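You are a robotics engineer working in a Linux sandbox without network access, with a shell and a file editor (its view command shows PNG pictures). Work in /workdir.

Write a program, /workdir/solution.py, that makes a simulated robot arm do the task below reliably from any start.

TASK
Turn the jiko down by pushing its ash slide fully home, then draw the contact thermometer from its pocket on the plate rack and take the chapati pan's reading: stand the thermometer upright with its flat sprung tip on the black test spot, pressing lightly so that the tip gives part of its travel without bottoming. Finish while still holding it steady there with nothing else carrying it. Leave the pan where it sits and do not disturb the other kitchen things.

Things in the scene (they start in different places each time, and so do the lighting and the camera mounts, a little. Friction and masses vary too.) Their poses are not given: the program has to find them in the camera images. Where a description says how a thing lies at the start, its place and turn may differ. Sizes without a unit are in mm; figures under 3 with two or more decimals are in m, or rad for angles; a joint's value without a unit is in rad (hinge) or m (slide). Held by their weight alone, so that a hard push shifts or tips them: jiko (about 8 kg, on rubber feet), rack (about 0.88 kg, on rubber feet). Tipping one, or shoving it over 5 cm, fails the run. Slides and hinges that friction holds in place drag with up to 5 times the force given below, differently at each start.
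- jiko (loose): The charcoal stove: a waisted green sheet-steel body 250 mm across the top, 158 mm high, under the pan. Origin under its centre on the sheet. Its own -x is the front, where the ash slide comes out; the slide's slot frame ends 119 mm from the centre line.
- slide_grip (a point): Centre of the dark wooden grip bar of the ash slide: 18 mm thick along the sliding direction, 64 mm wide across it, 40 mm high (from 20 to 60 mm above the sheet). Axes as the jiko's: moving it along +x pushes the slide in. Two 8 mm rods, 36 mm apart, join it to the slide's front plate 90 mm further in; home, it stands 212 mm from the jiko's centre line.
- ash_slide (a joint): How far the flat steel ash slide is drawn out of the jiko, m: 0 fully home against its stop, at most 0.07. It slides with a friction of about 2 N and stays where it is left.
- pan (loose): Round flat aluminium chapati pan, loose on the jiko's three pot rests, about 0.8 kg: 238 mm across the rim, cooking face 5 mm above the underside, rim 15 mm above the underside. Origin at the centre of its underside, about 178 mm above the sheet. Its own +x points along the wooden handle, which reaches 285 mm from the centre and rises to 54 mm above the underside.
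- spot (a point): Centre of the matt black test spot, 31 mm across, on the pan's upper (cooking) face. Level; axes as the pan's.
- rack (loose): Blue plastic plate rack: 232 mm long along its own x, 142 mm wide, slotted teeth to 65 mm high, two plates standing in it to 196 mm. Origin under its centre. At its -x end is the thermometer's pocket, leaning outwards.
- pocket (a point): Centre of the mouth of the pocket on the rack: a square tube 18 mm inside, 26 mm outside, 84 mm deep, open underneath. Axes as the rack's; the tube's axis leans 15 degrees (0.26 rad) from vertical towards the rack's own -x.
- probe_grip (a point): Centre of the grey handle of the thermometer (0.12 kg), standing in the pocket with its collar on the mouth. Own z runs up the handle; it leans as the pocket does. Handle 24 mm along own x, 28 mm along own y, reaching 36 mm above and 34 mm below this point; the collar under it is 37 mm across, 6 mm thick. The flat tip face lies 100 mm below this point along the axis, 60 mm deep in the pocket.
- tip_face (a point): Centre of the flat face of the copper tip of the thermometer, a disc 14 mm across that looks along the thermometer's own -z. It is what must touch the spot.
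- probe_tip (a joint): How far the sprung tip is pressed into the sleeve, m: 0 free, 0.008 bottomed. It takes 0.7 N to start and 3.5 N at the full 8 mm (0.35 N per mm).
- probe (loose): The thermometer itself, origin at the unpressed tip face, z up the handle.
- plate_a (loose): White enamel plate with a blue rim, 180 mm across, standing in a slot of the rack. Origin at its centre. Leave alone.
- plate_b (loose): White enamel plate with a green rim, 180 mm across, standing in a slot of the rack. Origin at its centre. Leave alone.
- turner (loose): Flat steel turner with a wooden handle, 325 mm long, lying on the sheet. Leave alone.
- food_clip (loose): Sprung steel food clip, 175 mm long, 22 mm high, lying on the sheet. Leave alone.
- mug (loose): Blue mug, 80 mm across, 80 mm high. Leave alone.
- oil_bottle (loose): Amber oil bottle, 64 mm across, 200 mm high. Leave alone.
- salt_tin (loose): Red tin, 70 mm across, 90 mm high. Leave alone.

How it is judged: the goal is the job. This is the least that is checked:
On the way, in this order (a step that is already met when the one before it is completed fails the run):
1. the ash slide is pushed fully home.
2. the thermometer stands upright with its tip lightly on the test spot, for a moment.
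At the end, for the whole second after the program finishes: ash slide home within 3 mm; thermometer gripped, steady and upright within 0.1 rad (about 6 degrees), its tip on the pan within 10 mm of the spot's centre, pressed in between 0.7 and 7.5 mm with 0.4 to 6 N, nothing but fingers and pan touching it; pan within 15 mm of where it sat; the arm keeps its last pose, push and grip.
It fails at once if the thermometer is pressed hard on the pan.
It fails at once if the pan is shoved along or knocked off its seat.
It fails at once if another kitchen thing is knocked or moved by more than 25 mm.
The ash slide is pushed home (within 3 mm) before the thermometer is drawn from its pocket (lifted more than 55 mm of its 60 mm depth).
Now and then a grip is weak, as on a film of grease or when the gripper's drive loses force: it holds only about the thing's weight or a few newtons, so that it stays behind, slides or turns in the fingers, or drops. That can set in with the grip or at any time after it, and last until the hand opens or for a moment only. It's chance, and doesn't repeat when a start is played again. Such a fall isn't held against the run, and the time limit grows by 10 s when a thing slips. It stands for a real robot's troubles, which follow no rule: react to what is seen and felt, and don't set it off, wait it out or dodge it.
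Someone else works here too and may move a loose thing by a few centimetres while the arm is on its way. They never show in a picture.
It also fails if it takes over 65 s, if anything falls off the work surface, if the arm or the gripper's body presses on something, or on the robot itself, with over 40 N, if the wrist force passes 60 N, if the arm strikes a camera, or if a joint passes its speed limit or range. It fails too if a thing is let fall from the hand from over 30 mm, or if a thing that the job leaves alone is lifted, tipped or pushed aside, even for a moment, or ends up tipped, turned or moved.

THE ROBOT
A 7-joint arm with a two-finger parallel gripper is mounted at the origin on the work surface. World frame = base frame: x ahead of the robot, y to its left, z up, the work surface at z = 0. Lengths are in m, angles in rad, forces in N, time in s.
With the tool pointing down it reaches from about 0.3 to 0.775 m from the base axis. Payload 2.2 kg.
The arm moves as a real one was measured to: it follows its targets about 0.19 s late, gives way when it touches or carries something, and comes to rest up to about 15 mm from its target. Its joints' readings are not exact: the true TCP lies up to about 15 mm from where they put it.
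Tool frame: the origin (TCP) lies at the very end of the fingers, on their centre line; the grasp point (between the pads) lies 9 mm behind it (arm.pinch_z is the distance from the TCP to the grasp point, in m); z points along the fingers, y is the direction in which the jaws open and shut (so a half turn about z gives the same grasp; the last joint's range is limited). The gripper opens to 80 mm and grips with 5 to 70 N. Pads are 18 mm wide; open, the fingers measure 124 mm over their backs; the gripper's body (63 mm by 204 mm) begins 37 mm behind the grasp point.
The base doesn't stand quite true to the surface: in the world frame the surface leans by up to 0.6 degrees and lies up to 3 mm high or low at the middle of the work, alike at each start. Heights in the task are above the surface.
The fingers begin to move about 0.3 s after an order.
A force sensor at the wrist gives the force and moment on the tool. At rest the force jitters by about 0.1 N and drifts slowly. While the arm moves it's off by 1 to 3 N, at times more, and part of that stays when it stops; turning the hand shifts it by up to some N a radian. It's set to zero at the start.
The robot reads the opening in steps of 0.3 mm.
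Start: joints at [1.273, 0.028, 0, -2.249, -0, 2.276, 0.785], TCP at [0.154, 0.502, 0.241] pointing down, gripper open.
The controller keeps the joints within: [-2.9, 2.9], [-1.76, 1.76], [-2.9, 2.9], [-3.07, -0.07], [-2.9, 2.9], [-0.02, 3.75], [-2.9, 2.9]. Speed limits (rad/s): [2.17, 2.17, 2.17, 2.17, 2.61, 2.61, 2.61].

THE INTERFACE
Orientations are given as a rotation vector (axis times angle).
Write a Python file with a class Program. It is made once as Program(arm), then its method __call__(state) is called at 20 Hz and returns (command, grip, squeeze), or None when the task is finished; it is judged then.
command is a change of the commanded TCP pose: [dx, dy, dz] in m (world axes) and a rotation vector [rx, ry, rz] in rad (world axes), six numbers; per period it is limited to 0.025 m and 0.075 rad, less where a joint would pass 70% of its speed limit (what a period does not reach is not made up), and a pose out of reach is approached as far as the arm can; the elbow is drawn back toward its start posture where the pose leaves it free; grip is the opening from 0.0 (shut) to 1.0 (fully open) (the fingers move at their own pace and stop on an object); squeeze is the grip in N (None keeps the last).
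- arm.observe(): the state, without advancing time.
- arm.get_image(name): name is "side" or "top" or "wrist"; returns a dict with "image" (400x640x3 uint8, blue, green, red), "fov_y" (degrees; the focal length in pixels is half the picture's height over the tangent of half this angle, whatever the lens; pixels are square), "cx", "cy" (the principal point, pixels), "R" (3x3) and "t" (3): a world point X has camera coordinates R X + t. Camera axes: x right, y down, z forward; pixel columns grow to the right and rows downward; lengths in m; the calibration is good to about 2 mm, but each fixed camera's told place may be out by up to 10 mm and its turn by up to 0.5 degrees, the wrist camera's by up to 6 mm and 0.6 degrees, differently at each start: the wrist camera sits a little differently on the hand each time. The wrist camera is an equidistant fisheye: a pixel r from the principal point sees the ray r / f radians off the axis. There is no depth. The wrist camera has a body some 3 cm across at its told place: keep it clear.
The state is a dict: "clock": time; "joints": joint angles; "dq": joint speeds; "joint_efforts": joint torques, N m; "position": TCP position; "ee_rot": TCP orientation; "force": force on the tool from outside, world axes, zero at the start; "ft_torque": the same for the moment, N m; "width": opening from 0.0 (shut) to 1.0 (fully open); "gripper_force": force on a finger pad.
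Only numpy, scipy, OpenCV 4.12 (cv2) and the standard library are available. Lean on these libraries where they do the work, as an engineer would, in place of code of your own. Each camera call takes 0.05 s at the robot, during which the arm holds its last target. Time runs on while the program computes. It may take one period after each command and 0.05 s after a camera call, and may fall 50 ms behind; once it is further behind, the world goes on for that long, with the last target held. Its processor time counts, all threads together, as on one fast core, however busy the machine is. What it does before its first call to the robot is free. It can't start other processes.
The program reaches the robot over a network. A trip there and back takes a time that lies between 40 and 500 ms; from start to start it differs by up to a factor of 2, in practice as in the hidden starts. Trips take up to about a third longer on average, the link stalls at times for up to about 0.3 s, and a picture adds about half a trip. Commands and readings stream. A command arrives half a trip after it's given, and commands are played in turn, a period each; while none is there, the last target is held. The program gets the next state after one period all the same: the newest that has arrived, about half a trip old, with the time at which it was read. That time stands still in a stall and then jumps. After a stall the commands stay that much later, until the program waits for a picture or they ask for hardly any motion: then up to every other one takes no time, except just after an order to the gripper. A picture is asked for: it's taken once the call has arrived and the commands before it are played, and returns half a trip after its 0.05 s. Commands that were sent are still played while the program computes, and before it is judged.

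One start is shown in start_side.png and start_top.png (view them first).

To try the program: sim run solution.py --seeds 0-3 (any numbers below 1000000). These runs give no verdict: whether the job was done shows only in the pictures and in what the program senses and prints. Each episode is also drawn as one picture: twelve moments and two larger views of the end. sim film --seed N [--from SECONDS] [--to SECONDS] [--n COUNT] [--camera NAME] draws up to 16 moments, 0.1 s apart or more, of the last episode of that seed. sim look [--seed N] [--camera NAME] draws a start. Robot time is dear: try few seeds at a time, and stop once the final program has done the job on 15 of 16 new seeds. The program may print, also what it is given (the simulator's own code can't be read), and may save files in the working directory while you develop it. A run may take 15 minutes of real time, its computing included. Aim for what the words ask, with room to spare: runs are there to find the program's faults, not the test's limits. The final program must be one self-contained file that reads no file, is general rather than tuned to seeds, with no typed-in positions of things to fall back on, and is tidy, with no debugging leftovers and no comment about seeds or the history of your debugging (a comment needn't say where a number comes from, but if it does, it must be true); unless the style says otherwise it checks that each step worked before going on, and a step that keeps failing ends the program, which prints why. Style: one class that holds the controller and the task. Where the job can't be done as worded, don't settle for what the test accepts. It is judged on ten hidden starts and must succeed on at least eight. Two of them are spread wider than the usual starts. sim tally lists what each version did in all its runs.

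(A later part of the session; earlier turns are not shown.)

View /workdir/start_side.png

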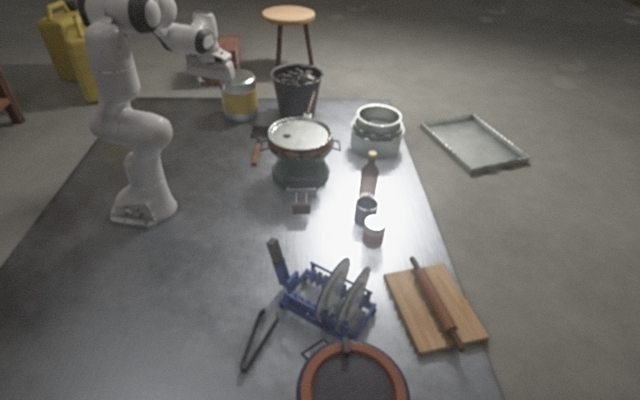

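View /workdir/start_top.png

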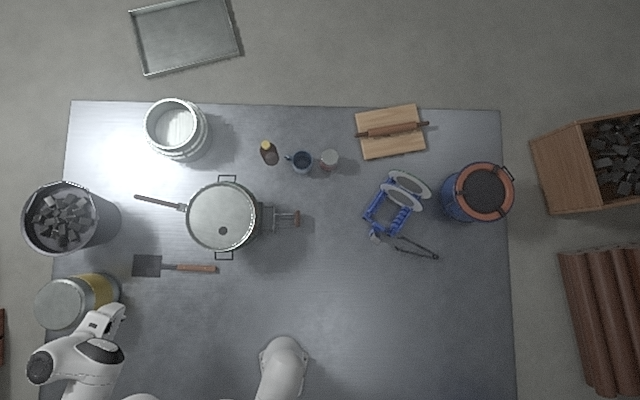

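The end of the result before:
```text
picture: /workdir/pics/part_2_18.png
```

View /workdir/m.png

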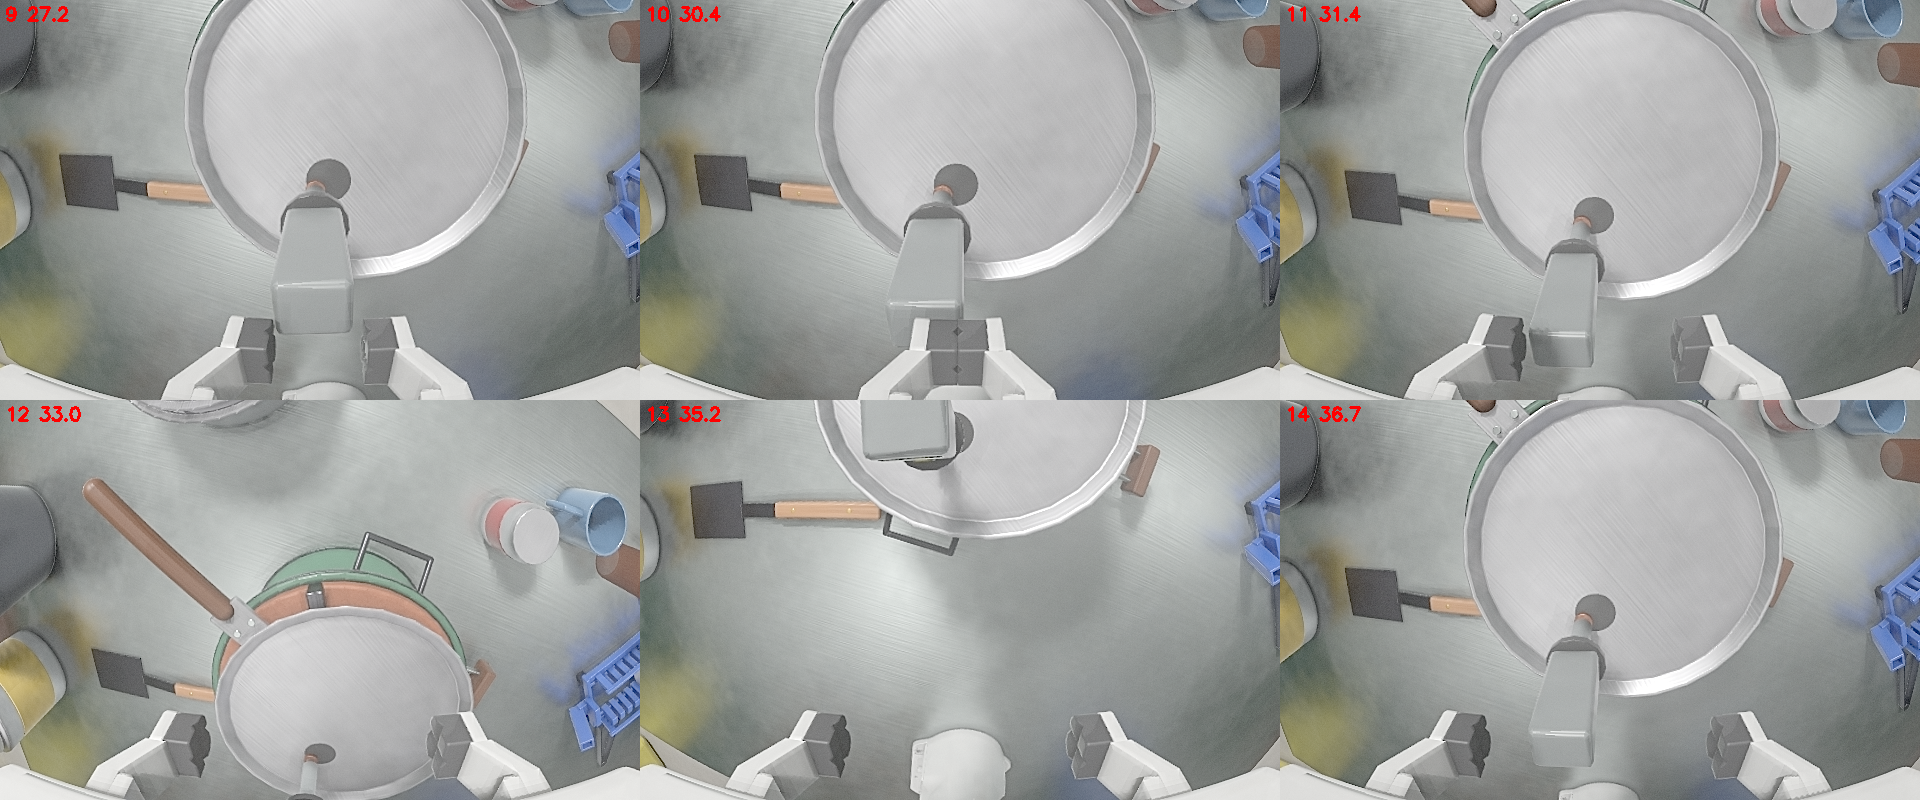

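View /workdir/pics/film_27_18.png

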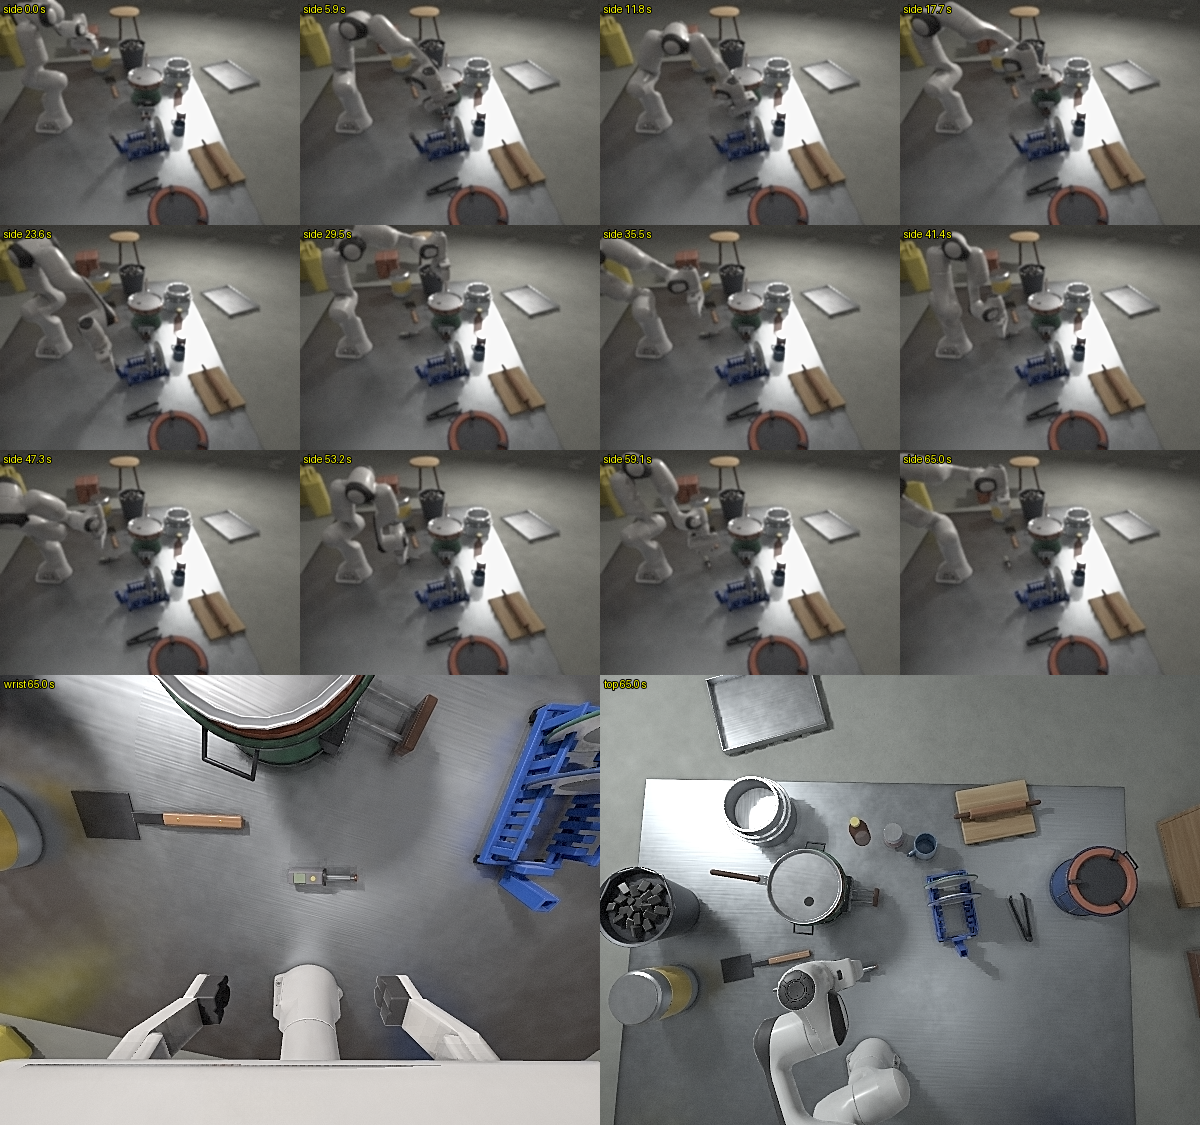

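```bash
cd /workdir && wc -l dbg.py && sed -n 1,420p dbg.py
```

```bash
cd /workdir && sed -n 420,900p dbg.py
```

```bash
cd /workdir && cat dev.py inj.py show.py lg.py; cat mode; sim tally
```

```text
1007 dbg.py
"""Push a jiko's ash slide home, then hold a contact thermometer on the pan's test spot.

The top camera gives the layout. Every contact is prepared from close by with the wrist camera, by
fitting the outline of a model to the picture, so that most of the arm's reading error drops out.
Poses are 4x4 matrices; lengths are in m. The task's steps are generators that yield one command
a period.
"""
import itertools

import cv2
import numpy as np
from scipy import ndimage, optimize
from scipy.spatial.transform import Rotation

PERIOD = 0.05
UP = np.array([0.0, 0.0, 1.0])
SAFE_HEIGHT = 0.28          # of the TCP in transit: clears pan, plates and bottle
CELL = 0.003                # of the plan views
OPENING = 0.08              # of the gripper
SQUEEZE = 40.0              # N

SPOT_HEIGHT = 0.183
BAR_HEIGHT = 0.04
BAR_HOME = 0.212            # from the jiko's centre line
PUSH_GAP = 0.011            # between the fingers and the bar as they come down
PUSH_FORCE = 14.0           # N: above the slide's friction, far below the jiko's
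POCKET_LEAN = 0.26
MOUTH = (-0.168, 0.0, 0.089)    # of the pocket in the rack's frame, measured in wrist pictures
POCKET_HOLD = 0.06          # depth of the tip in the pocket
GRASP_HEIGHT = 0.108        # of the grasp point above the tip face
LYING_SLOPE = 0.08          # of a thermometer lying on its collar and the end of its handle
SLANT = 0.8                 # between it and the fingers that pick it up
PRESS = 2.1                 # N on the tip: half of its travel
PRESS_RATE = 220.0          # N per m of commanded descent: the tip's spring and the arm's give in series


class Program:
    def __init__(self, arm):
        cv2.setNumThreads(1)
        self.arm = arm
        self.state = None
        self.target = None              # commanded TCP pose
        self.grip = 1.0
        self.waits = []                 # how long the pictures took: a measure of the network's delay
        self.mount = None               # wrist camera in the tool frame, as told
        self.mount_error = np.zeros(3)  # its true place less the told one
        self.pan_centre = self.spot = self.bar = self.rack = self.vessels = None     # the layout
        self.held = None                # thermometer in the tool frame
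        self.fell_at = None             # (x, y) over which it dropped
        self.build_models()
        self.steps = self.task()

    def __call__(self, state):
        self.state = state
        try:
            return next(self.steps), self.grip, SQUEEZE
        except StopIteration:
            return None
        except RuntimeError as reason:
            print(f"Stopped at {state['clock']:.1f} s: {reason}")
            return None

    def note(self, text):
        print(f"{self.state['clock']:5.1f} s  {text}")

    # ------------------------------------------------------------------ geometry

    @staticmethod
    def pose(place=(0, 0, 0), turn=(0, 0, 0)):
        T = np.eye(4)
        T[:3, :3] = Rotation.from_rotvec(turn).as_matrix()
        T[:3, 3] = place
        return T

    @staticmethod
    def apply(T, points):
        return np.asarray(points) @ T[:3, :3].T + T[:3, 3]

    @staticmethod
    def shifted(T, by):
        T = T.copy()
        T[:3, 3] += by
        return T

    @staticmethod
    def change(a, b):
        """Shift and rotation vector, in world axes, that take pose a to pose b."""
        return np.r_[b[:3, 3] - a[:3, 3], Rotation.from_matrix(b[:3, :3] @ a[:3, :3].T).as_rotvec()]

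    @staticmethod
    def changed(T, change):
        T = T.copy()
        T[:3, :3] = Rotation.from_rotvec(change[3:]).as_matrix() @ T[:3, :3]
        T[:3, 3] += change[:3]
        return T

    @staticmethod
    def heading(T):
        return np.arctan2(T[1, 0], T[0, 0])

    def level(self, T):
        return self.pose(T[:3, 3], self.heading(T) * UP)

    # ------------------------------------------------------------------ models
    # A model is a list of (corners of a convex part, the cue that sets it off in a picture).
    # Parts are given in mm.

    @staticmethod
    def box(x, y, z, bevel=0):
        sizes = np.sort([x, y, z]).astype(float)
        inset = sizes + (bevel, -bevel)
        faces = [np.where(np.arange(3)[:, None] == k, sizes, inset) for k in range(3)]
        return np.unique([corner for face in faces for corner in itertools.product(*face)], axis=0) / 1000

    @staticmethod
    def drum(radius, heights, sides=16):
        angles = np.arange(sides) * 2 * np.pi / sides
        return np.array([(radius * np.cos(a), radius * np.sin(a), z) for z in heights for a in angles]) / 1000

    def head_model(self, across=28):
        """The thermometer's collar and handle, which is 24 or 28 across depending on its turn."""
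        x, y = (52 - across) / 2, across / 2
        return [(self.drum(18.5, (60, 66), 12), "dark"), (self.box((-x, x), (-y, y), (65, 136), 1.5), "edge")]

    def probe_model(self, across=28, pressed=0.0):
        tip, sleeve = self.drum(7, (pressed, pressed + 4)), self.drum(7, (12, 60))
        return [(tip, "brown"), (sleeve, None)] + self.head_model(across)

    def build_models(self):
        box, drum = self.box, self.drum
        pocket = self.pose(MOUTH, (0, -POCKET_LEAN, 0))
        self.seat = pocket @ self.pose((0, 0, -POCKET_HOLD))    # thermometer in the rack's frame
        self.grasp = self.pose((0, 0, GRASP_HEIGHT - self.arm.pinch_z), (np.pi, 0, 0))

        rack = [box((-116, -109), (-71, 71), (5, 20)), box((-124, -114), (-25, 25), (18, 52)),
                box((-142, -116), (-14, 14), (8, 22)),
                self.apply(pocket, box((-13, 13), (-13, 13), (-84, 0)))]
        for s in (-1, 1):
            rack.append(box((-116, 5), (62 * s, 71 * s), (5, 20)))
            rack.append(drum(4, (-99, 5), 8)[:, [2, 0, 1]] + (0, 0.066 * s, 0.065))
            rack.append(drum(4, (-110, 5), 8)[:, [2, 0, 1]] + (0, 0.051 * s, 0.0155))
            rack += [box((x - 6, x + 6), (43.5 * s, 60 * s), (7, 55)) for x in -79.3 + 20.5 * np.arange(5)]
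        self.rack_model = ([(part, "blue") for part in rack]
                           + [(self.apply(self.seat, part), None) for part, _ in self.head_model()])
        # The bar's sides lose their colour at a glancing angle, so its top is a part of its own.
        self.bar_model = [(box((-9, 9), (-32, 32), (-20, 20), 1.5), "wood"),
                          (box((-8.5, 8.5), (-31.5, 31.5), (19.5, 19.5)), "edge")]
        self.spot_model = [(drum(15.55, (0,), 32), "dark")]
        # The open pads: their border with the white finger shows against any background.
        self.pad_model = ([(box((-9, 8.5), (49.5 * s, 49.5 * s), (-17.3, -2)), "dark") for s in (-1, 1)]
                          + [(box((-9, 8.5), (41 * s, 49.4 * s), (-17.3, -2)), "edge") for s in (-1, 1)])

        # Balls (x, y, z, radius) in the tool frame that fill the shut hand, its camera and the wrist.
        balls = [(0, y, -35, 13) for y in (-15, 15)]
        balls += [(x, y, z, 12) for x in (-21, 0, 21) for y in np.linspace(-92, 92, 11)
                  for z in (-57, -80, -102) if x or z == -57]
        balls += [(0, 0, z, 48) for z in (-125, -160, -195)] + [(0, 0, -225, 60), (0, 70, -140, 32)]
        balls += [(82, 0, -92, 22), (55, 0, -100, 20)]
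        self.hand_balls = np.array(balls) / 1000

    # ------------------------------------------------------------------ pictures

    def picture(self, name):
        """A picture with its camera's pose; a wrist picture also holds the TCP pose of its moment."""
        asked = self.state["clock"]
        shot = self.arm.get_image(name)
        self.state = self.arm.observe()
        self.waits.append(self.state["clock"] - asked)
        camera = np.eye(4)
        camera[:3, :3], camera[:3, 3] = shot["R"], shot["t"]
        view = dict(image=shot["image"], camera=np.linalg.inv(camera), fisheye=name == "wrist", cues={},
                    focal=shot["image"].shape[0] / 2 / np.tan(np.radians(shot["fov_y"]) / 2),
                    centre=np.array([shot["cx"], shot["cy"]]))
        if view["fisheye"]:
            if self.mount is None:
                self.mount = np.linalg.inv(self.tcp()) @ view["camera"]
            view["tcp"] = view["camera"] @ np.linalg.inv(self.mount)
            view["camera"] = view["tcp"] @ self.shifted(self.mount, self.mount_error)
        return view

    @staticmethod
    def project(view, points):
        local = (points - view["camera"][:3, 3]) @ view["camera"][:3, :3]
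        if view["fisheye"]:
            off_axis = np.hypot(local[..., 0], local[..., 1]) + 1e-9
            scale = np.arctan2(off_axis, local[..., 2]) / off_axis
        else:
            scale = 1 / local[..., 2]
        return local[..., :2] * (view["focal"] * scale)[..., None] + view["centre"]

    @staticmethod
    def cue(view, name):
        """A map that is about 1 higher on things of the named look than beside them."""
        if name not in view["cues"]:
            image = cv2.GaussianBlur(view["image"].astype(np.float32), (0, 0), 0.9 if view["fisheye"] else 0.6)
            sparse = image[::8, ::8].reshape(-1, 3) + 1
            tint = np.median(sparse / sparse.mean(1, keepdims=True), axis=0)
            b, g, r = cv2.split(image / tint)
            if name == "blue":
                cue = np.clip(5 * (b - (g + r) / 2) / (b + r + 10), 0, 1)
            elif name == "brown":
                cue = np.clip(6 * (r - (g + b) / 2) / (r + b + 10), 0, 1)
            elif name == "yellow":
                cue = 5 * (g - b - abs(r - g)) / (g + b + 30)
            else:
                cue = -1.5 * np.log((b + g + r) / 3 + 8)
            view["cues"][name] = cue.astype(np.float32)
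        return view["cues"][name]

    @staticmethod
    def sample(image, pixels):
        pixels = pixels.astype(np.float32)
        return cv2.remap(image, pixels[..., 0], pixels[..., 1], cv2.INTER_LINEAR,
                         borderMode=cv2.BORDER_REPLICATE)

    def contrast(self, view, name, inner, outer):
        """How well the step from the inner to the outer pixels suits the named cue."""
        def step(name):
            cue = self.cue(view, name)
            return self.sample(cue, inner) - self.sample(cue, outer)

        if name == "edge":
            return np.hypot(step("dark"), step("brown") / 2)
        if name == "wood":
            return step("brown") + abs(step("dark")) / 2
        return step(name)

    def outline(self, view, model, pose, spacing=4):
        """Points on the model's outline (in its frame), their outward normals in the picture, their cues.

        A part is hidden by the parts after it and merges with parts of its own cue; a part without
        a cue only hides.
        """
        to_camera = np.linalg.inv(view["camera"]) @ pose

        def flat(points):
            local = self.apply(to_camera, points)
            return local[:, :2] / local[:, 2:]

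        hulls, points, along, owner = [], [], [], []
        for k, (corners, cue) in enumerate(model):
            ring = corners[cv2.convexHull(flat(corners).astype(np.float32), returnPoints=False)[:, 0]]
            hulls.append(flat(ring))
            if cue:
                closed = np.vstack([ring, ring[:1]])
                pixels = self.project(view, self.apply(pose, closed))
                run = np.r_[0, np.cumsum(np.linalg.norm(np.diff(pixels, axis=0), axis=1))]
                stations = np.arange(spacing / 2, run[-1], spacing)
                side = np.searchsorted(run, stations) - 1
                edges = np.diff(closed, axis=0)[side]
                points.append(closed[side] + edges * ((stations - run[side]) / np.diff(run)[side])[:, None])
                along.append(edges)
                owner.append(np.full(len(side), k))
        points, along, owner = map(np.concatenate, (points, along, owner))
        cues = np.array([str(cue) for _, cue in model])[owner]
        pixels = self.project(view, self.apply(pose, points))
        tangent = self.project(view, self.apply(pose, points + 1e-3 * along)) - pixels
        normals = tangent[:, ::-1] * (1, -1) / np.linalg.norm(tangent, axis=1, keepdims=True)
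        beside = flat(points) + normals * 2 / view["focal"]
        seen = ((pixels > 3) & (pixels < np.array(view["image"].shape[1::-1]) - 4)).all(1)
        for k, hull in enumerate(hulls):
            edges, offsets = np.roll(hull, -1, 0) - hull, beside[:, None] - hull
            inside = (edges[:, 0] * offsets[..., 1] - edges[:, 1] * offsets[..., 0] > 0).all(1)
            seen &= ~(inside & (owner != k) & ((owner < k) | (cues == model[k][1])))
        return points[seen], normals[seen], cues[seen]

    def search(self, view, model, pose, changes, margin):
        """Of the given changes of the pose, the one whose outline has the best contrast across it."""
        points, normals, cues = self.outline(view, model, pose, spacing=9)
        if len(points) < 4:
            return pose
        arms = points @ pose[:3, :3].T
        outward = margin * np.c_[normals, np.zeros(len(normals))] @ view["camera"][:3, :3].T
        turns = Rotation.from_rotvec(changes[:, 3:]).as_matrix().transpose(0, 2, 1)
        places = (pose[:3, 3] + changes[:, :3])[:, None]
        score = np.zeros(len(changes))
        for name in set(cues):
            inner, outer = (self.project(view, (arms + s * outward)[cues == name] @ turns + places) for s in (-1, 1))
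            contrast = self.contrast(view, name, inner, outer)
            score += np.nansum(np.minimum(contrast / 2 if name == "edge" else contrast, 0.7), axis=1)
        return self.changed(pose, changes[score.argmax()])

    @staticmethod
    def slides(reach, step, turns=(0,)):
        """Changes of pose over the work surface."""
        steps = np.arange(-reach, reach + step / 2, step)
        return np.array([(x, y, 0, 0, 0, turn) for x in steps for y in steps for turn in turns])

    def fit(self, view, model, pose, spread, reaches=(8, 5, 3, 2)):
        """Draw the model's outline onto the picture's edges.

        spread is how far the pose may be out, as shifts and turns in its own axes. Returns the pose
        and the share of the outline that lies on an edge.
        """
        spread, start, x = np.array(spread), pose, np.zeros(6)

        def placed(x):
            return start @ self.pose(x[:3] * spread[:3], x[3:] * spread[3:])

        for reach in reaches:
            points, normals, cues = self.outline(view, model, placed(x))
            if len(points) < 8:
                return pose, 0.0
            pixels = self.project(view, self.apply(placed(x), points))
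            offsets = np.arange(-reach - 1, reach + 1.01, 0.25)
            lines = pixels[:, None] + normals[:, None] * offsets[:, None]
            offsets = offsets[4:-4]
            drop = np.zeros((len(points), len(offsets)))
            for name in set(cues):
                drop[cues == name] = self.contrast(view, name, lines[cues == name, :-8], lines[cues == name, 8:])
            visible = ~np.isnan(drop[:, len(offsets) // 2])
            best = np.nan_to_num(drop * np.exp(-0.5 * (offsets / reach) ** 2)).argmax(1)
            found = drop[np.arange(len(best)), best] > 0.12
            edges = pixels + normals * offsets[best, None]

            def misses(x):
                return ((self.project(view, self.apply(placed(x), points)) - edges) * normals).sum(1)

            softness = max(1.0, reach / 3)
            x = optimize.least_squares(
                lambda x: np.r_[np.arcsinh(misses(x)[found] / softness) / 1.5, x], x, max_nfev=8).x
        return placed(x), np.sum(visible & found & (abs(misses(x)) < 1.5)) / max(visible.sum(), 12)

    # ------------------------------------------------------------------ the layout, from the top camera

    def plan_view(self, view, name, height, middle, reach, cell=CELL):
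        """A cue laid out on a level plane, and the (x, y) of its cells."""
        steps = np.arange(-reach, reach, cell)
        places = np.stack(np.meshgrid(middle[0] + steps, middle[1] + steps, indexing="ij"), -1)
        points = np.dstack([places, np.full(places.shape[:2], height)])
        return self.sample(self.cue(view, name), self.project(view, points)), places

    @staticmethod
    def ring(inner, outer):
        n = int(outer / CELL) + 1
        x, y = np.mgrid[-n:n + 1, -n:n + 1] * CELL
        return ((np.hypot(x, y) >= inner) & (np.hypot(x, y) <= outer)).astype(np.uint8), np.arctan2(y, x)

    @staticmethod
    def peak(score):
        return np.unravel_index(score.argmax(), score.shape)

    def roundness(self, plan, inner, outer):
        """For each cell, how well the edges between the two radii run in circles about it."""
        gx, gy = cv2.Sobel(plan, -1, 0, 1), cv2.Sobel(plan, -1, 1, 0)
        power = gx * gx + gy * gy + 0.1
        band, angle = self.ring(inner, outer)
        return (cv2.filter2D((gx * gx - gy * gy) / power, -1, band * np.cos(2 * angle))
                + cv2.filter2D(2 * gx * gy / power, -1, band * np.sin(2 * angle))) / band.sum()

    def find_pan(self, view):
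        """The centres of the pan and of its spot: a round rim with a dark disc inside."""
        dark, places = self.plan_view(view, "dark", SPOT_HEIGHT + 0.003, view["camera"][:2, 3], 0.7)
        spot = cv2.erode(dark, self.ring(0, 0.009)[0]) - cv2.dilate(dark, self.ring(0.023, 0.03)[0])
        score = self.roundness(dark, 0.106, 0.122) * np.clip(cv2.dilate(spot, np.ones((51, 51))), 0, 0.5)
        if score.max() < 0.12:
            return None
        centre = places[self.peak(score)]
        spot[np.linalg.norm(places - centre, axis=-1) > 0.09] = 0
        return centre, places[self.peak(spot)]

    def find_bar(self, view, centre):
        """The slide's grip: a short brown bar that lies across a radius of the jiko."""
        angle, radius = np.meshgrid(np.radians(np.arange(360)), np.arange(0.2, 0.3, CELL), indexing="ij")

        def brown(out, across):
            x = centre[0] + (radius + out) * np.cos(angle) - across * np.sin(angle)
            y = centre[1] + (radius + out) * np.sin(angle) + across * np.cos(angle)
            return self.sample(self.cue(view, "brown"), self.project(view, np.dstack([x, y, 0 * x + 0.05])))

        on = np.array([brown(0, across) for across in np.linspace(-0.022, 0.022, 5)])
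        ends = [(out, across) for out in np.linspace(-0.03, 0.03, 5) for across in (-0.05, 0.05)]
        off = np.array([brown(*place) for place in ends + [(0.028, 0), (-0.028, 0)]])
        score = (on.mean(0) + on.min(0)) / 2 - 1.5 * off.max(0)
        best = self.peak(score)
        if score[best] < 0.05:
            return None
        outward = np.array([np.cos(angle[best]), np.sin(angle[best])])
        return self.pose((*(centre + radius[best] * outward), BAR_HEIGHT), (angle[best] + np.pi) * UP)

    def find_rack(self, view):
        """The rack's pose, from the blue U of its free end and the pocket."""
        cell = 2 * CELL
        blue, places = self.plan_view(view, "blue", 0.035, view["camera"][:2, 3], 0.7, cell)
        x, y = np.mgrid[-36:37, -36:37] * cell
        best, rack = 0.4, None
        for angle in np.radians(np.arange(0, 360, 5)):
            u, v = x * np.cos(angle) + y * np.sin(angle), abs(y * np.cos(angle) - x * np.sin(angle))
            on = (((v > 0.042) & (v < 0.072) & (u > -0.116) & (u < 0.03))
                  | ((v < 0.07) & (u > -0.12) & (u < -0.106)) | ((v < 0.016) & (u > -0.16) & (u < -0.11)))
            off = (v < 0.11) & (u > -0.19) & (u < 0.03) & ~ndimage.binary_dilation(on, np.ones((3, 3)))
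            score = cv2.filter2D(blue, -1, on / on.sum() - 1.5 * off / off.sum())
            if score.max() > best:
                best, rack = score.max(), self.pose((*places[self.peak(score)], 0), angle * UP)
        if rack is None:
            return None
        return self.fit(view, self.rack_model, rack, (0.01, 0.01, 1e-4, 1e-4, 1e-4, 0.1), (3, 2))[0]

    def find_vessels(self, view, near):
        """(place, radius, height) of the mug and the tin, by their rims, and of the bottle, by its cap."""
        dark, places = self.plan_view(view, "dark", 0.085, near, 0.3)
        rims = self.roundness(dark, 0.031, 0.042)
        peaks = (rims == cv2.dilate(rims, np.ones((15, 15)))) & (rims > 0.37)
        vessels = [(place, 0.048, 0.09) for place in places[peaks]]
        yellow, places = self.plan_view(view, "yellow", 0.2, near, 0.3)
        cap = cv2.blur(yellow, (5, 5)) - np.maximum(cv2.dilate(yellow, self.ring(0.03, 0.036)[0]), 0)
        if cap.max() > 0.2:
            vessels.append((places[self.peak(cap)], 0.036, 0.2))
        return [vessel for vessel in vessels if np.linalg.norm(vessel[0] - near) > 0.06]

    # ------------------------------------------------------------------ room for the hand

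    def clearance_field(self, middle, floor):
        """A function giving the distance from points near `middle` to whatever stands around.

        Things reach down to the surface here, so the way straight up from a free place is free too.
        """
        cell, corner = 0.005, np.r_[middle[:2] - 0.3, 0]
        places = corner + cell * np.moveaxis(np.mgrid[:120, :120, :1], 0, -1)[:, :, 0]
        jiko = self.pose((*self.pan_centre, 0), self.heading(self.bar) * UP)
```

```text
        jiko = self.pose((*self.pan_centre, 0), self.heading(self.bar) * UP)
        x, y, _ = np.moveaxis(self.apply(np.linalg.inv(jiko), places), -1, 0)
        u, v, _ = np.moveaxis(self.apply(np.linalg.inv(self.rack), places), -1, 0)
        front = np.linalg.norm(self.pan_centre - self.bar[:2, 3]) - 0.09
        far_side = np.sign(jiko[:2, 1] @ jiko[:2, 3]) * y
        things = [(np.hypot(x, y) < 0.125, 0.193),                              # jiko and pan
                  ((abs(x) < 0.035) & (abs(y) < 0.17), 0.16),                   # its handles
                  ((x > -front) & (x < 0) & (abs(y) < 0.07), 0.06),             # the slide
                  ((abs(u) < 0.124) & (abs(v) < 0.071), 0.068),                 # the rack
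                  ((u > 0.005) & (u < 0.1) & (abs(v) < 0.09),                   # its plates
                   0.106 + np.sqrt(np.maximum(0.09 ** 2 - v ** 2, 0))),
                  ((u > -0.2) & (u < -0.16) & (abs(v) < 0.016), 0.166),         # the thermometer
                  ((u > -0.18) & (u < -0.11) & (abs(v) < 0.02), 0.095),         # its pocket
                  (far_side > 0.1, 0.09)]                                       # in case glare hid the tin
        things += [(np.linalg.norm(places[..., :2] - place, axis=-1) < radius, top)
                   for place, radius, top in self.vessels]
        height = np.max([np.full(x.shape, floor)] + [area * top for area, top in things], axis=0)
        field = ndimage.distance_transform_edt(cell * np.arange(70) > height[..., None], sampling=cell)

        def clearance(points):
            index = np.moveaxis((points - corner) / cell, -1, 0)
            return ndimage.map_coordinates(field, index, order=1, mode="nearest") - cell / 2
        return clearance

    @staticmethod
    def wrist_bend(reach, height, lean):
        """Joint 6 with the arm in its own plane and the tool leaning outwards. Past pi the wrist flips.

        Infinite where the pose is out of reach.
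        """
        out = reach - 0.219 * np.sin(lean) - 0.088 * np.cos(lean)
        up = height + 0.219 * np.cos(lean) - 0.088 * np.sin(lean) - 0.333
        span, upper, fore = np.hypot(out, up), 0.327, 0.393
        elbow = np.arccos(np.clip((span ** 2 + fore ** 2 - upper ** 2) / (2 * span * fore), -1, 1))
        return np.where(span < 0.705, np.arctan2(out, up) + elbow + 0.212 + lean, np.inf)

    def plan_push(self, stroke):
        """The TCP pose at the bar, in its frame, that leaves most room around the hand; and that room."""
        bar, clearance = self.bar, self.clearance_field(self.bar[:3, 3], floor=0.022)
        azimuth = np.arctan2(bar[1, 3], bar[0, 3])
        # The hand is spun about its axis, leant outwards, swayed sideways and set to one side of the bar.
        spin, lean, sway, side = np.array(list(itertools.product(
            np.radians(np.arange(-70, 171, 10)), np.radians(np.arange(-15, 38, 7.5)),
            np.radians(np.arange(-22.5, 23, 7.5)), (-0.017, 0, 0.017)))).T
        turns = (Rotation.from_rotvec((azimuth - self.heading(bar)) * UP)
                 * Rotation.from_euler("YXZ", np.c_[-lean, sway, spin])
                 * Rotation.from_rotvec((np.pi, 0, 0))).as_matrix()

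        fingertips = np.array([(x, y, z) for x in (-0.009, 0.009) for y in (-0.014, 0.014) for z in (0, -0.018)])
        corners = fingertips @ turns.transpose(0, 2, 1)
        places = np.c_[-corners[..., 0].max(1) - 0.009, side, 0 * side]
        balls = self.hand_balls[:, :3] @ turns.transpose(0, 2, 1) + places[:, None]
        room = np.min([(clearance(self.apply(bar, balls + (x, 0, 0))) - self.hand_balls[:, 3]).min(1)
                       for x in (-PUSH_GAP, stroke / 2, stroke + 0.006)], axis=0)

        # The wrist camera must see the bar, clear of the fingers, on the way down.
        in_view = np.ones(len(room), bool)
        for rise in (0.09, 0.24):
            sight = np.einsum("nji,nj->ni", turns, -places - rise * UP) - self.mount[:3, 3]
            pitch = np.arctan2(sight[:, 0], sight[:, 2])
            in_view &= (pitch > -0.53) & (pitch < 0) & (abs(sight[:, 1]) < 0.7 * sight[:, 2])
        askew = abs(np.sin(2 * np.arctan2(turns[:, 1, 0], turns[:, 0, 0])))
        bend = self.wrist_bend(np.linalg.norm(bar[:2, 3]), BAR_HEIGHT, lean)
        awkward = (abs(lean - 0.1) + abs(sway) + 0.2 * abs(spin - 0.7) + 20 * abs(side) + 0.3 * askew
                   + 2 * np.clip(bend - 3.05, 0, 1))
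        best = np.argmax(np.where(in_view & (bend < 3.55), np.minimum(room, 0.022) - 0.008 * awkward, -1))
        self.qp = np.degrees([spin[best], lean[best], sway[best]]), side[best]#D
        touch = np.eye(4)
        touch[:3, :3], touch[:3, 3] = turns[best], places[best]
        return touch, room[best]

    # ------------------------------------------------------------------ motion

    def tcp(self):
        return self.pose(self.state["position"], self.state["ee_rot"])

    def command(self, pose):
        step, self.target = self.change(self.target, pose), pose
        return step

    def hold(self, seconds):
        for _ in range(round(seconds / PERIOD)):
            yield np.zeros(6)

    def delay(self):
        """From a command to the reading that shows its effect."""
        return np.median(self.waits) / 1.5 + 0.25

    def rest(self):
        """Hold until the readings show the arm at rest after the last command."""
        earliest = self.state["clock"] + self.delay()
        while self.state["clock"] < earliest or (abs(self.state["dq"]).max() > 0.03
                                                 and self.state["clock"] < earliest + 0.8):
            yield np.zeros(6)

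    def move(self, goal, speed=0.3, until=None):
        """Take the target straight to the goal, at that mean speed. Returns whether `until` cut it short."""
        def split(T):
            # The heading is counted from the middle of the last joint's range, to turn clear of its stops.
            middle = np.arctan2(T[1, 3], T[0, 3]) + np.pi / 4
            jaws = np.arctan2(T[0, 1], -T[1, 1])
            heading = middle + (jaws - middle + np.pi) % (2 * np.pi) - np.pi
            return heading, self.pose(turn=-heading * UP) @ T

        start = self.target
        (first, upright), (last, final) = split(start), split(goal)
        tilt, shift = np.r_[0, 0, 0, self.change(upright, final)[3:]], goal[:3, 3] - start[:3, 3]
        way, turn = np.linalg.norm(shift), np.hypot(last - first, np.linalg.norm(tilt))
        count = int(max(way / speed, 2 * np.sqrt(way), turn / 0.9, 0.1) / PERIOD) + 1
        for u in np.arange(1, count + 1) / count:
            if until and until():
                return True
            u = u * u * (3 - 2 * u)
            pose = self.pose(turn=(first + u * (last - first)) * UP) @ self.changed(upright, u * tilt)
            pose[:3, 3] = start[:3, 3] + u * shift
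            yield self.command(pose)
        return False

    def rise(self, height=SAFE_HEIGHT, until=None):
        if self.target[2, 3] < height - 0.01:
            yield from self.move(self.shifted(self.target, (height - self.target[2, 3]) * UP), 0.16, until)

    def travel(self, goal, height=SAFE_HEIGHT, until=None):
        """Up, across above everything, and down to the goal."""
        yield from self.rise(height, until)
        yield from self.move(self.shifted(goal, max(height - goal[2, 3], 0) * UP), until=until)
        if goal[2, 3] < height:
            yield from self.move(goal, until=until)

    def relative(self, now, goal):
        """The target that takes the TCP from `now`, where the present target leaves it, to the goal."""
        return self.changed(self.target, self.change(now, goal))

    def bump(self, limit):
        """A test of whether the wrist force has since changed by more than the limit."""
        idle = self.state["force"]
        return lambda: np.linalg.norm(self.state["force"] - idle) > limit

    def look(self):
        """A wrist picture, taken once the arm has settled."""
        yield from self.hold(0.45)
        view = self.picture("wrist")
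        # The controller drops what it cannot follow, which leaves its target away from the one kept here.
        error = self.change(self.target, view["tcp"])
        if np.linalg.norm(error[:3]) > 0.016 or np.linalg.norm(error[3:]) > 0.08:
            self.note(f"resync {error*1e3}")#D
            self.target = view["tcp"]
        return view

    def mean_force(self, seconds=0.3):
        readings = []
        for step in self.hold(seconds):
            yield step
            readings.append(self.state["force"])
        return np.mean(readings, axis=0)

    # ------------------------------------------------------------------ the task

    def task(self):
        self.target = self.tcp()
        self.calibrate_camera(self.picture("wrist"))
        yield from self.persist(self.survey)
        yield from self.persist(self.close_slide)
        self.note("ash slide home")
        yield from self.persist(self.measure, tries=7)

    def persist(self, step, tries=4):
        """Repeat a step, which returns what went wrong or None, until it has worked."""
        for _ in range(tries):
            trouble = yield from step()
            if trouble is None:
                return
            self.note(trouble)
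        raise RuntimeError(f"{step.__name__} failed {tries} times: {trouble}")

    def measure(self):
        """Get hold of the thermometer, wherever it now is, and take the reading."""
        if not self.holding():
            trouble = yield from (self.draw_thermometer() if self.fell_at is None else self.pick_up())
            if trouble:
                return trouble
            self.note("thermometer in hand")
        trouble = yield from self.take_reading()
        if trouble and not self.holding():
            place, pocket = self.tcp()[:2, 3], (self.rack @ self.seat @ self.grasp)[:2, 3]
            if self.fell_at is not None or np.linalg.norm(place - pocket) > 0.04:
                self.fell_at = place
            return "the thermometer has dropped"
        return trouble

    def calibrate_camera(self, view):
        """Correct the wrist camera's place on the hand by where it sees the open finger pads."""
        steps = np.arange(-7, 8) * 0.0012
        changes = np.array([(*shift, 0, 0, 0) for shift in itertools.product(steps, repeat=3)])
        changes = changes[np.linalg.norm(changes, axis=1) < 0.009]
        pads = self.search(view, self.pad_model, view["tcp"], changes, 0.0015)
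        pads, share = self.fit(view, self.pad_model, pads, (0.004, 0.004, 0.004, 1e-4, 1e-4, 0.005), (5, 3, 2))
        error = -(np.linalg.inv(view["tcp"]) @ pads)[:3, 3]
        self.note(f"camera {error*1e3} {share:.2f}")#D
        if share > 0.5 and np.linalg.norm(error) < 0.01:
            self.mount_error = error
        else:
            self.note("the finger pads are not clear in the picture: the wrist camera's told place is kept")

    def survey(self):
        yield from self.hold(0.1)
        view = self.picture("top")
        pan, self.rack = self.find_pan(view), self.find_rack(view)
        if pan is None or self.rack is None:
            return "the top camera does not show the pan and the rack"
        self.pan_centre, spot = pan
        self.spot = self.pose((*spot, SPOT_HEIGHT))
        self.bar = self.find_bar(view, self.pan_centre)
        if self.bar is None:
            return "the top camera does not show the slide's grip"
        self.vessels = self.find_vessels(view, self.bar[:2, 3])

    # ------------------------------------------------------------------ the ash slide

    def see_bar(self, view, bar, reach):
        bar = self.shifted(bar, (BAR_HEIGHT - bar[2, 3]) * UP)
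        bar = self.search(view, self.bar_model, bar, self.slides(reach, 0.004, (-0.1, 0, 0.1)), 0.004)
        bar = self.search(view, self.bar_model, bar, self.slides(0.004, 0.001, (-0.04, 0, 0.04)), 0.002)
        bar, share = self.fit(view, self.bar_model, bar, (0.01, 0.01, 0.001, 0.005, 0.005, 0.04), (5, 3, 2))
        self.note(f"bar {bar[:3,3]*1e3} {self.heading(bar):.3f} {share:.2f}")#D
        return self.level(bar) if share > 0.5 else None

    def close_slide(self):
        """Come down behind the grip bar with shut fingers and push until the slide stops."""
        self.grip = 0.0
        stroke = max(np.linalg.norm(self.pan_centre - self.bar[:2, 3]) - BAR_HOME, 0)
        touch, room = self.plan_push(stroke)
        self.note(f"plan {self.qp} room {room:.3f} stroke {stroke:.3f} bar {self.bar[:3,3]*1e3} {self.heading(self.bar):.3f}")#D
        self.note(f"pushing the slide about {1000 * stroke:.0f} mm, with {1000 * room:.0f} mm of room for the hand")
        ready = self.shifted(touch, (-PUSH_GAP, 0, 0))
        yield from self.travel(self.bar @ self.shifted(ready, 0.24 * UP))
        bar = self.see_bar((yield from self.look()), self.bar, 0.064)
        if bar is None:
            return "the wrist camera does not find the slide's grip"
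        shift = self.change(self.bar, bar)[:3] * (1, 1, 0)
        if np.linalg.norm(shift) > 0.035:
            self.bar, self.spot = self.shifted(self.bar, shift), self.shifted(self.spot, shift)
            self.pan_centre = self.pan_centre + shift[:2]
            return "the jiko is not where it was"
        yield from self.move(bar @ self.shifted(ready, 0.08 * UP), 0.12, self.bump(7))
        view = yield from self.look()
        bar = self.see_bar(view, bar, 0.048)
        if bar is None:
            return "the wrist camera has lost the slide's grip"
        if np.linalg.norm(self.change(view["tcp"], bar @ ready)[:2]) > 0.015:
            yield from self.move(self.relative(view["tcp"], bar @ self.shifted(ready, 0.08 * UP)))
            view = yield from self.look()
        tcp, bumped = view["tcp"], self.bump(6)
        for _ in range(2):
            yield from self.move(self.relative(tcp, bar @ ready), 0.08, bumped)
            yield from self.rest()
            tcp = self.tcp()
            self.note(f"ready {self.change(bar @ ready, self.tcp())*1e3}")#D
            down = (tcp - bar @ ready)[2, 3] < 0.01
            if down or bumped():
                break
        if not down:
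            return "the fingers did not get down behind the slide's grip"

        # The arm is soft: its target has to lead the fingers by centimetres to build up the force.
        inward, idle, start = bar[:3, 0], self.state["force"], self.target
        strained = self.bump(PUSH_FORCE + 10)
        for lead in (PUSH_GAP + stroke + 0.04, 0.013, 0.013, 0.013, 0.013):
            yield from self.move(self.shifted(self.target, lead * inward), 0.055, strained)
            yield from self.rest()
            force = (idle - (yield from self.mean_force(0.15))) @ inward
            self.note(f"pushed {(self.tcp() - bar @ touch)[:3, 3] @ inward:.4f} force {force:.1f} {self.state['force']-idle}")#D
            if force > PUSH_FORCE or strained():
                break
        pushed = (self.tcp() - bar @ touch)[:3, 3] @ inward
        yield from self.move(self.shifted(start, pushed * inward))
        yield from self.hold(0.15)
        yield from self.move(self.shifted(self.target, 0.09 * UP), 0.11)
        after = self.see_bar((yield from self.look()), self.shifted(bar, pushed * inward), 0.04)
        if after is None:
            return "the wrist camera does not find the slide's grip after the push"
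        moved = (after - bar)[:3, 3] @ inward
        self.note(f"moved {moved:.4f}")#D
        if force < PUSH_FORCE or abs(moved - pushed) > 0.012 or moved < stroke - 0.015:
            self.bar = self.shifted(self.bar, moved * inward)
            return f"the slide went in {1000 * moved:.0f} mm but is not known to be at its stop"

    # ------------------------------------------------------------------ the thermometer

    def see_rack(self, view, rack, reach):
        rack = self.search(view, self.rack_model, rack, self.slides(reach, 0.006, np.arange(-3, 4) * 0.08), 0.005)
        rack, share = self.fit(view, self.rack_model, rack, (0.01, 0.01, 0.01, 0.01, 0.01, 0.05), (10, 6, 4, 3, 2))
        self.note(f"rack {(rack@self.seat)[:3,3]*1e3} {Rotation.from_matrix(rack[:3,:3]).as_rotvec()} {share:.2f}")#D
        return rack if share > 0.4 else None

    def see_held(self, view, tip_shows=True, pressed=0.0):
        """The thermometer's pose, which may have slid along or turned about the pads. Updates self.held."""
        if not self.holding():
            return None
        across = 28 if self.state["width"] * OPENING > 0.026 else 24
        model = self.probe_model(across, pressed) if tip_shows else self.head_model(across)
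        spread = (0.004, 0.001, 0.004, 0.01, 0.03, 0.01)
        guess = view["tcp"] @ self.held
        probe, share = self.fit(view, model, guess, spread, (6, 4, 3, 2))
        if share < 0.75:
            pivot = self.apply(view["tcp"], (0, 0, -self.arm.pinch_z))
            changes = []
            for angle in np.arange(-0.6, 0.61, 0.05):
                turn = Rotation.from_rotvec(angle * view["tcp"][:3, 1])
                slips = np.array(list(itertools.product(np.arange(-2, 3) * 0.003, [0], np.arange(-12, 10) * 0.003)))
                places = pivot + turn.apply(self.apply(guess, slips) - pivot) - guess[:3, 3]
                changes.append(np.c_[places, np.tile(turn.as_rotvec(), (len(places), 1))])
            guess = self.search(view, model, guess, np.vstack(changes), 0.002)
            probe, share = max((probe, share), self.fit(view, model, guess, spread), key=lambda fit: fit[1])
        self.note(f"held {self.change(np.linalg.inv(self.grasp), np.linalg.inv(view['tcp']) @ probe)*1e3} {share:.2f}")#D
        if share < 0.5:
            return None
        self.held = np.linalg.inv(view["tcp"]) @ probe
        return probe

    def holding(self):
        return 0.02 < self.state["width"] * OPENING < 0.033

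    def close_hand(self):
        self.grip = 0.0
        limit = self.state["clock"] + 2.5
        while self.state["width"] * OPENING > 0.03 and self.state["clock"] < limit:
            yield np.zeros(6)
        yield from self.hold(0.25)

    def open_hand(self):
        self.grip = 1.0
        limit = self.state["clock"] + 2.5
        while self.state["width"] < 0.8 and self.state["clock"] < limit:
            yield np.zeros(6)

    def draw_thermometer(self):
        """Grip the handle end-on and pull it out along the pocket."""
        yield from self.rise()
        self.grip = 1.0
        yield from self.travel(self.shifted(self.rack @ self.seat @ self.grasp, 0.14 * UP))
        rack = self.see_rack((yield from self.look()), self.rack, 0.066)
        if rack is None:
            return "the wrist camera does not find the rack"
        standoff = self.seat @ self.shifted(self.grasp, 0.05 * UP)
        yield from self.move(rack @ standoff)
        view = yield from self.look()
        rack = self.see_rack(view, rack, 0.048)
        if rack is None:
            return "the wrist camera has lost the rack"
        self.rack = self.level(rack)
        if np.linalg.norm(self.change(view["tcp"], rack @ standoff)[:2]) > 0.016:
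            return "the rack is not where it was"
        head = self.head_model()
        probe, share = self.fit(view, head, rack @ self.seat, (0.002, 0.002, 0.002, 0.01, 0.01, 0.1), (5, 3, 2))
        self.note(f"probe {self.change(rack @ self.seat, probe)*1e3} {share:.2f}")#D
        if share < 0.6:
            if self.held is not None:
                self.fell_at = probe[:2, 3]
            return "the thermometer is not in its pocket"

        axis = probe[:3, 2]
        for _ in range(3):
            yield from self.move(self.relative(view["tcp"], probe @ self.grasp), 0.1, self.bump(5))
            view = yield from self.look()
            probe, share = self.fit(view, head, probe, (0.003, 0.003, 0.002, 0.01, 0.01, 0.05), (10, 6, 3, 2))
            miss = (np.linalg.inv(probe @ self.grasp) @ view["tcp"])[:3, 3]
            self.note(f"at grasp {miss*1e3} {share:.2f}")#D
            if share < 0.45 or (abs(miss) < (0.005, 0.0035, 0.005)).all():
                break
        if share < 0.45 or abs(miss).max() > 0.007:
            yield from self.move(self.shifted(self.target, 0.05 * axis))
            return "the fingers are not around the handle"
        self.held = np.linalg.inv(view["tcp"]) @ probe
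        self.held[1, 3] = 0
        yield from self.close_hand()

        # The grip is checked while the pocket would still catch the thermometer.
        depth = self.held[2, 3]
        yield from self.move(self.shifted(self.target, 0.04 * axis), 0.05)
        seen = self.see_held((yield from self.look()), tip_shows=False)
        slip = self.held[2, 3] - depth
        if seen is None or slip > 0.005:
            if self.holding():
                yield from self.move(self.shifted(self.target, (slip - 0.04) * axis), 0.05, self.bump(5))
            yield from self.open_hand()
            yield from self.move(self.shifted(self.target, 0.04 * axis))
            return "the thermometer slipped in the fingers"
        yield from self.move(self.shifted(self.target, 0.055 * axis), 0.08)

    # ------------------------------------------------------------------ a dropped thermometer

    def lying(self, tip, heading):
        """The pose of the thermometer on its side, with its tip over that point and pointing that way."""
        return self.pose(tip, heading * UP) @ self.pose(turn=(0, -np.pi / 2 - LYING_SLOPE, 0))

    def see_lying(self, view, probe, reach):
        """Fit a lying thermometer, trying it with either side of its handle up."""
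        fits = []
        for model in (self.probe_model(28), self.probe_model(24)):
            guess = self.search(view, model, probe, self.slides(reach, 0.002, (-0.05, 0, 0.05)), 0.003)
            fits.append(self.fit(view, model, guess, (0.003, 0.003, 0.003, 0.03, 0.03, 0.05), (5, 3, 2)))
        self.note(f"lying {fits[0][0][:3,3]*1e3} {fits[0][0][:3,2]} {fits[0][1]:.2f} {fits[1][1]:.2f}")#D
        return max(fits, key=lambda fit: fit[1])

    def find_lying(self, view):
        """The dropped thermometer: of the small copper-coloured specks, the one its outline fits on."""
        fits = []
        for floor, middle, reach in ((0.0, self.fell_at, 0.35), (SPOT_HEIGHT, self.pan_centre, 0.13)):
            copper, places = self.plan_view(view, "brown", floor + 0.02, middle, reach)
            speck = cv2.blur(copper, (3, 3)) - cv2.dilate(copper, self.ring(0.018, 0.024)[0])
            for _ in range(4):
                if speck.max() < 0.1:
                    break
                tip = places[self.peak(speck)]
                speck[np.linalg.norm(places - tip, axis=-1) < 0.02] = 0
                turns = self.slides(0.006, 0.003, np.radians(np.arange(0, 360, 3)))
                probe = self.search(view, self.probe_model(), self.lying((*tip, floor + 0.022), 0), turns, 0.003)
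                fits.append(self.see_lying(view, probe, 0.008))
        return max(fits, key=lambda fit: fit[1], default=(None, 0))

    def side_grasp(self, slant):
        """The TCP in the frame of a lying thermometer, with the fingers at that angle to its axis."""
        return self.pose((0, 0, 0.1), (0, slant, 0)) @ self.pose((0, 0, -self.arm.pinch_z), (np.pi, 0, 0))

    def grip_lying(self, probe, grasp):
        yield from self.move(self.shifted(probe @ grasp, 0.07 * UP), 0.12, self.bump(7))
        for rise in (0.025, 0.0):
            view = yield from self.look()
            probe, share = self.see_lying(view, probe, 0.02)
            if share < 0.5:
                return "the wrist camera has lost the dropped thermometer"
            probe = self.lying(probe[:3, 3], np.arctan2(-probe[1, 2], -probe[0, 2]))
            goal = self.relative(view["tcp"], self.shifted(probe @ grasp, rise * UP))
            if (yield from self.move(goal, 0.05, self.bump(5))):
                return "something is in the way of the dropped thermometer"
        yield from self.rest()
        yield from self.close_hand()
        if not self.holding():
            return "the fingers missed the dropped thermometer"

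    def pick_up(self):
        """Grip the dropped thermometer aslant, so that it can be stood upright without a new grip."""
        self.grip = 1.0
        outwards = self.pose(turn=np.arctan2(self.fell_at[1], self.fell_at[0]) * UP)
        for further in (0.03, 0.18, -0.1):
            reach = np.clip(np.linalg.norm(self.fell_at) + further, 0.33, 0.7)
            yield from self.travel(outwards @ self.pose((reach, 0, 0.34), (np.pi, 0, 0)))
            probe, share = self.find_lying((yield from self.look()))
            if share > 0.65:
                break
        else:
            return "the dropped thermometer is not to be seen"

        aslant, square = self.side_grasp(SLANT), self.side_grasp(np.pi / 2)
        middle = self.apply(probe, (0, 0, 0.1))
        self.fell_at = middle[:2]
        clearance = self.clearance_field(middle, floor=0.0)

        def fits(tcp):
            reach = np.linalg.norm(tcp[:2, 3])
            lean = np.arctan2(tcp[:2, 2] @ tcp[:2, 3] / reach, -tcp[2, 2])
            room = clearance(self.apply(tcp, self.hand_balls[:, :3])) - self.hand_balls[:, 3]
            return room.min() > 0 and self.wrist_bend(reach, tcp[2, 3], lean) < 3.45

        if not fits(probe @ aslant):
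            # It is first laid down anew, turned and shifted as little as makes that grip possible.
            about = self.pose(middle)
            changes = self.slides(0.06 if middle[2] < SPOT_HEIGHT else 0, 0.06, np.arange(-8, 9) * 0.35)
            changes = changes[np.argsort(abs(changes) @ (15, 15, 0, 0, 0, 1))]
            moves = (self.changed(about, change) @ np.linalg.inv(about) for change in changes)
            relay = next((move for move in moves if fits(move @ probe @ aslant)), None)
            if relay is None or not fits(probe @ square):
                raise RuntimeError("the dropped thermometer lies where the hand cannot get at it")
            yield from self.move(self.shifted(probe @ square, (SAFE_HEIGHT + 0.04 - middle[2]) * UP))
            trouble = yield from self.grip_lying(probe, square)
            if trouble:
                return trouble
            down = relay @ self.target
            yield from self.move(self.shifted(self.target, 0.03 * UP))
            yield from self.move(self.shifted(down, 0.03 * UP), 0.1)
```

```text
import pickle,glob,os,time
exec(open('/workdir/dbg.py').read())
np.set_printoptions(precision=2,suppress=True,linewidth=170)
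Base=Program
class Program(Base):
    def __init__(s,arm):
        s.log=[];s.views=[];s.fits=[];super().__init__(arm)
    def __call__(s,st):
        try: r=super().__call__(st)
        except Exception:
            import traceback;print(traceback.format_exc());r=None
        s.log.append((st,s.target.copy(),s.grip))
        if r is None:
            name='d/run_%03d_%d.pkl'%(len(glob.glob('d/run_*')),os.getpid());print(name,'wait %.2f'%np.median(s.waits))
            for v in s.views: v['cues']={}
            pickle.dump((s.log,s.views,s.fits),open(name,'wb'))
        return r
    def picture(s,name):
        v=super().picture(name);v['n']=len(s.views);v['clock']=s.state['clock'];s.views.append(v);return v
    def fit(s,view,model,pose,*a,**k):
        r=super().fit(view,model,pose,*a,**k);s.fits.append((view['n'],model,pose,r));return r
exec(open('/workdir/dev.py').read())
Dev=Program
MODE=open('/workdir/mode').read().split()
class Program(Dev):
    t0=None
    def __call__(s,st):
        r=super().__call__(st)
        if r is None: return r
        p=st['position']
        if s.t0 is None and s.held is not None and st['width']<.42:
            if MODE[0]=='carry' and p[2]>.3 and p[1]>float(MODE[1]): s.t0=st['clock']
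            if MODE[0]=='draw' and p[2]>float(MODE[1]): s.t0=st['clock']
            if s.t0: print('INJECT',s.t0,p)
        if s.t0 and st['clock']<s.t0+float(MODE[2]): return r[0],.385,r[2]
        return r
from u import *
import sys,glob,dbg as solution
class A: pinch_z=.0088
P=solution.Program(A())
def load(n): return pickle.load(open(glob.glob('d/run_%03d_*'%n)[0],'rb'))
def tile(v,fits,k=1.,crop=(0,0,640,400)):
    I=zoom(gam(v['image']),*crop,k)
    for n,m,p0,(p,sh) in fits:
        if n==v['n']:
            for u in P.project(v,P.apply(p,P.outline(v,m,p,5)[0])): cv2.circle(I,tuple(np.int32((u+.5-crop[:2])*k)),1,(0,255,255),-1)
    cv2.putText(I,'%d %.1f'%(v['n'],v['clock']),(5,20),0,.6,(0,0,255),2);return I
def grid(I,c):
    I=I+[I[0]*0]*(-len(I)%c);cv2.imwrite('m.png',np.vstack([np.hstack(I[k:k+c]) for k in range(0,len(I),c)]))
if __name__=='__main__':
    log,views,fits=load(int(sys.argv[1]));grid([tile(v,fits) for v in views],3)
from show import *
log,views,fits=load(int(sys.argv[1]));np.set_printoptions(precision=1)
for i,(st,T,g) in enumerate(log):
    if float(sys.argv[2])<=st['clock']<=float(sys.argv[3]) and i%int(sys.argv[4])==0:
        e=P.change(T,P.pose(st['position'],st['ee_rot']));print('%.2f'%st['clock'],st['position']*1e3,e[:3]*1e3,e[3:]*100,st['force'],'%.1f %.0f'%(st['width']*80,st['gripper_force']))
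carry -0.1 0.5
version 1, cap.py: 1 runs, on seeds 0; peak wrist force 0 N, highest fall 0 mm, largest shift of a thing to be left alone 0 mm
version 2, ex.py: 1 runs, on seeds 0; peak wrist force 1 N, highest fall 0 mm, largest shift of a thing to be left alone 0 mm
version 3, ex2.py: 1 runs, on seeds 0; peak wrist force 1 N, highest fall 0 mm, largest shift of a thing to be left alone 0 mm
version 4, dev.py: 17 runs, on seeds 0-14,45-46; peak wrist force 24 N, highest fall 0 mm, largest shift of a thing to be left alone 17 mm
version 5, inj.py: 7 runs, on seeds 3,15-18; peak wrist force 30 N, highest fall 192 mm, largest shift of a thing to be left alone 6 mm
The program as it stands hasn't run.
```

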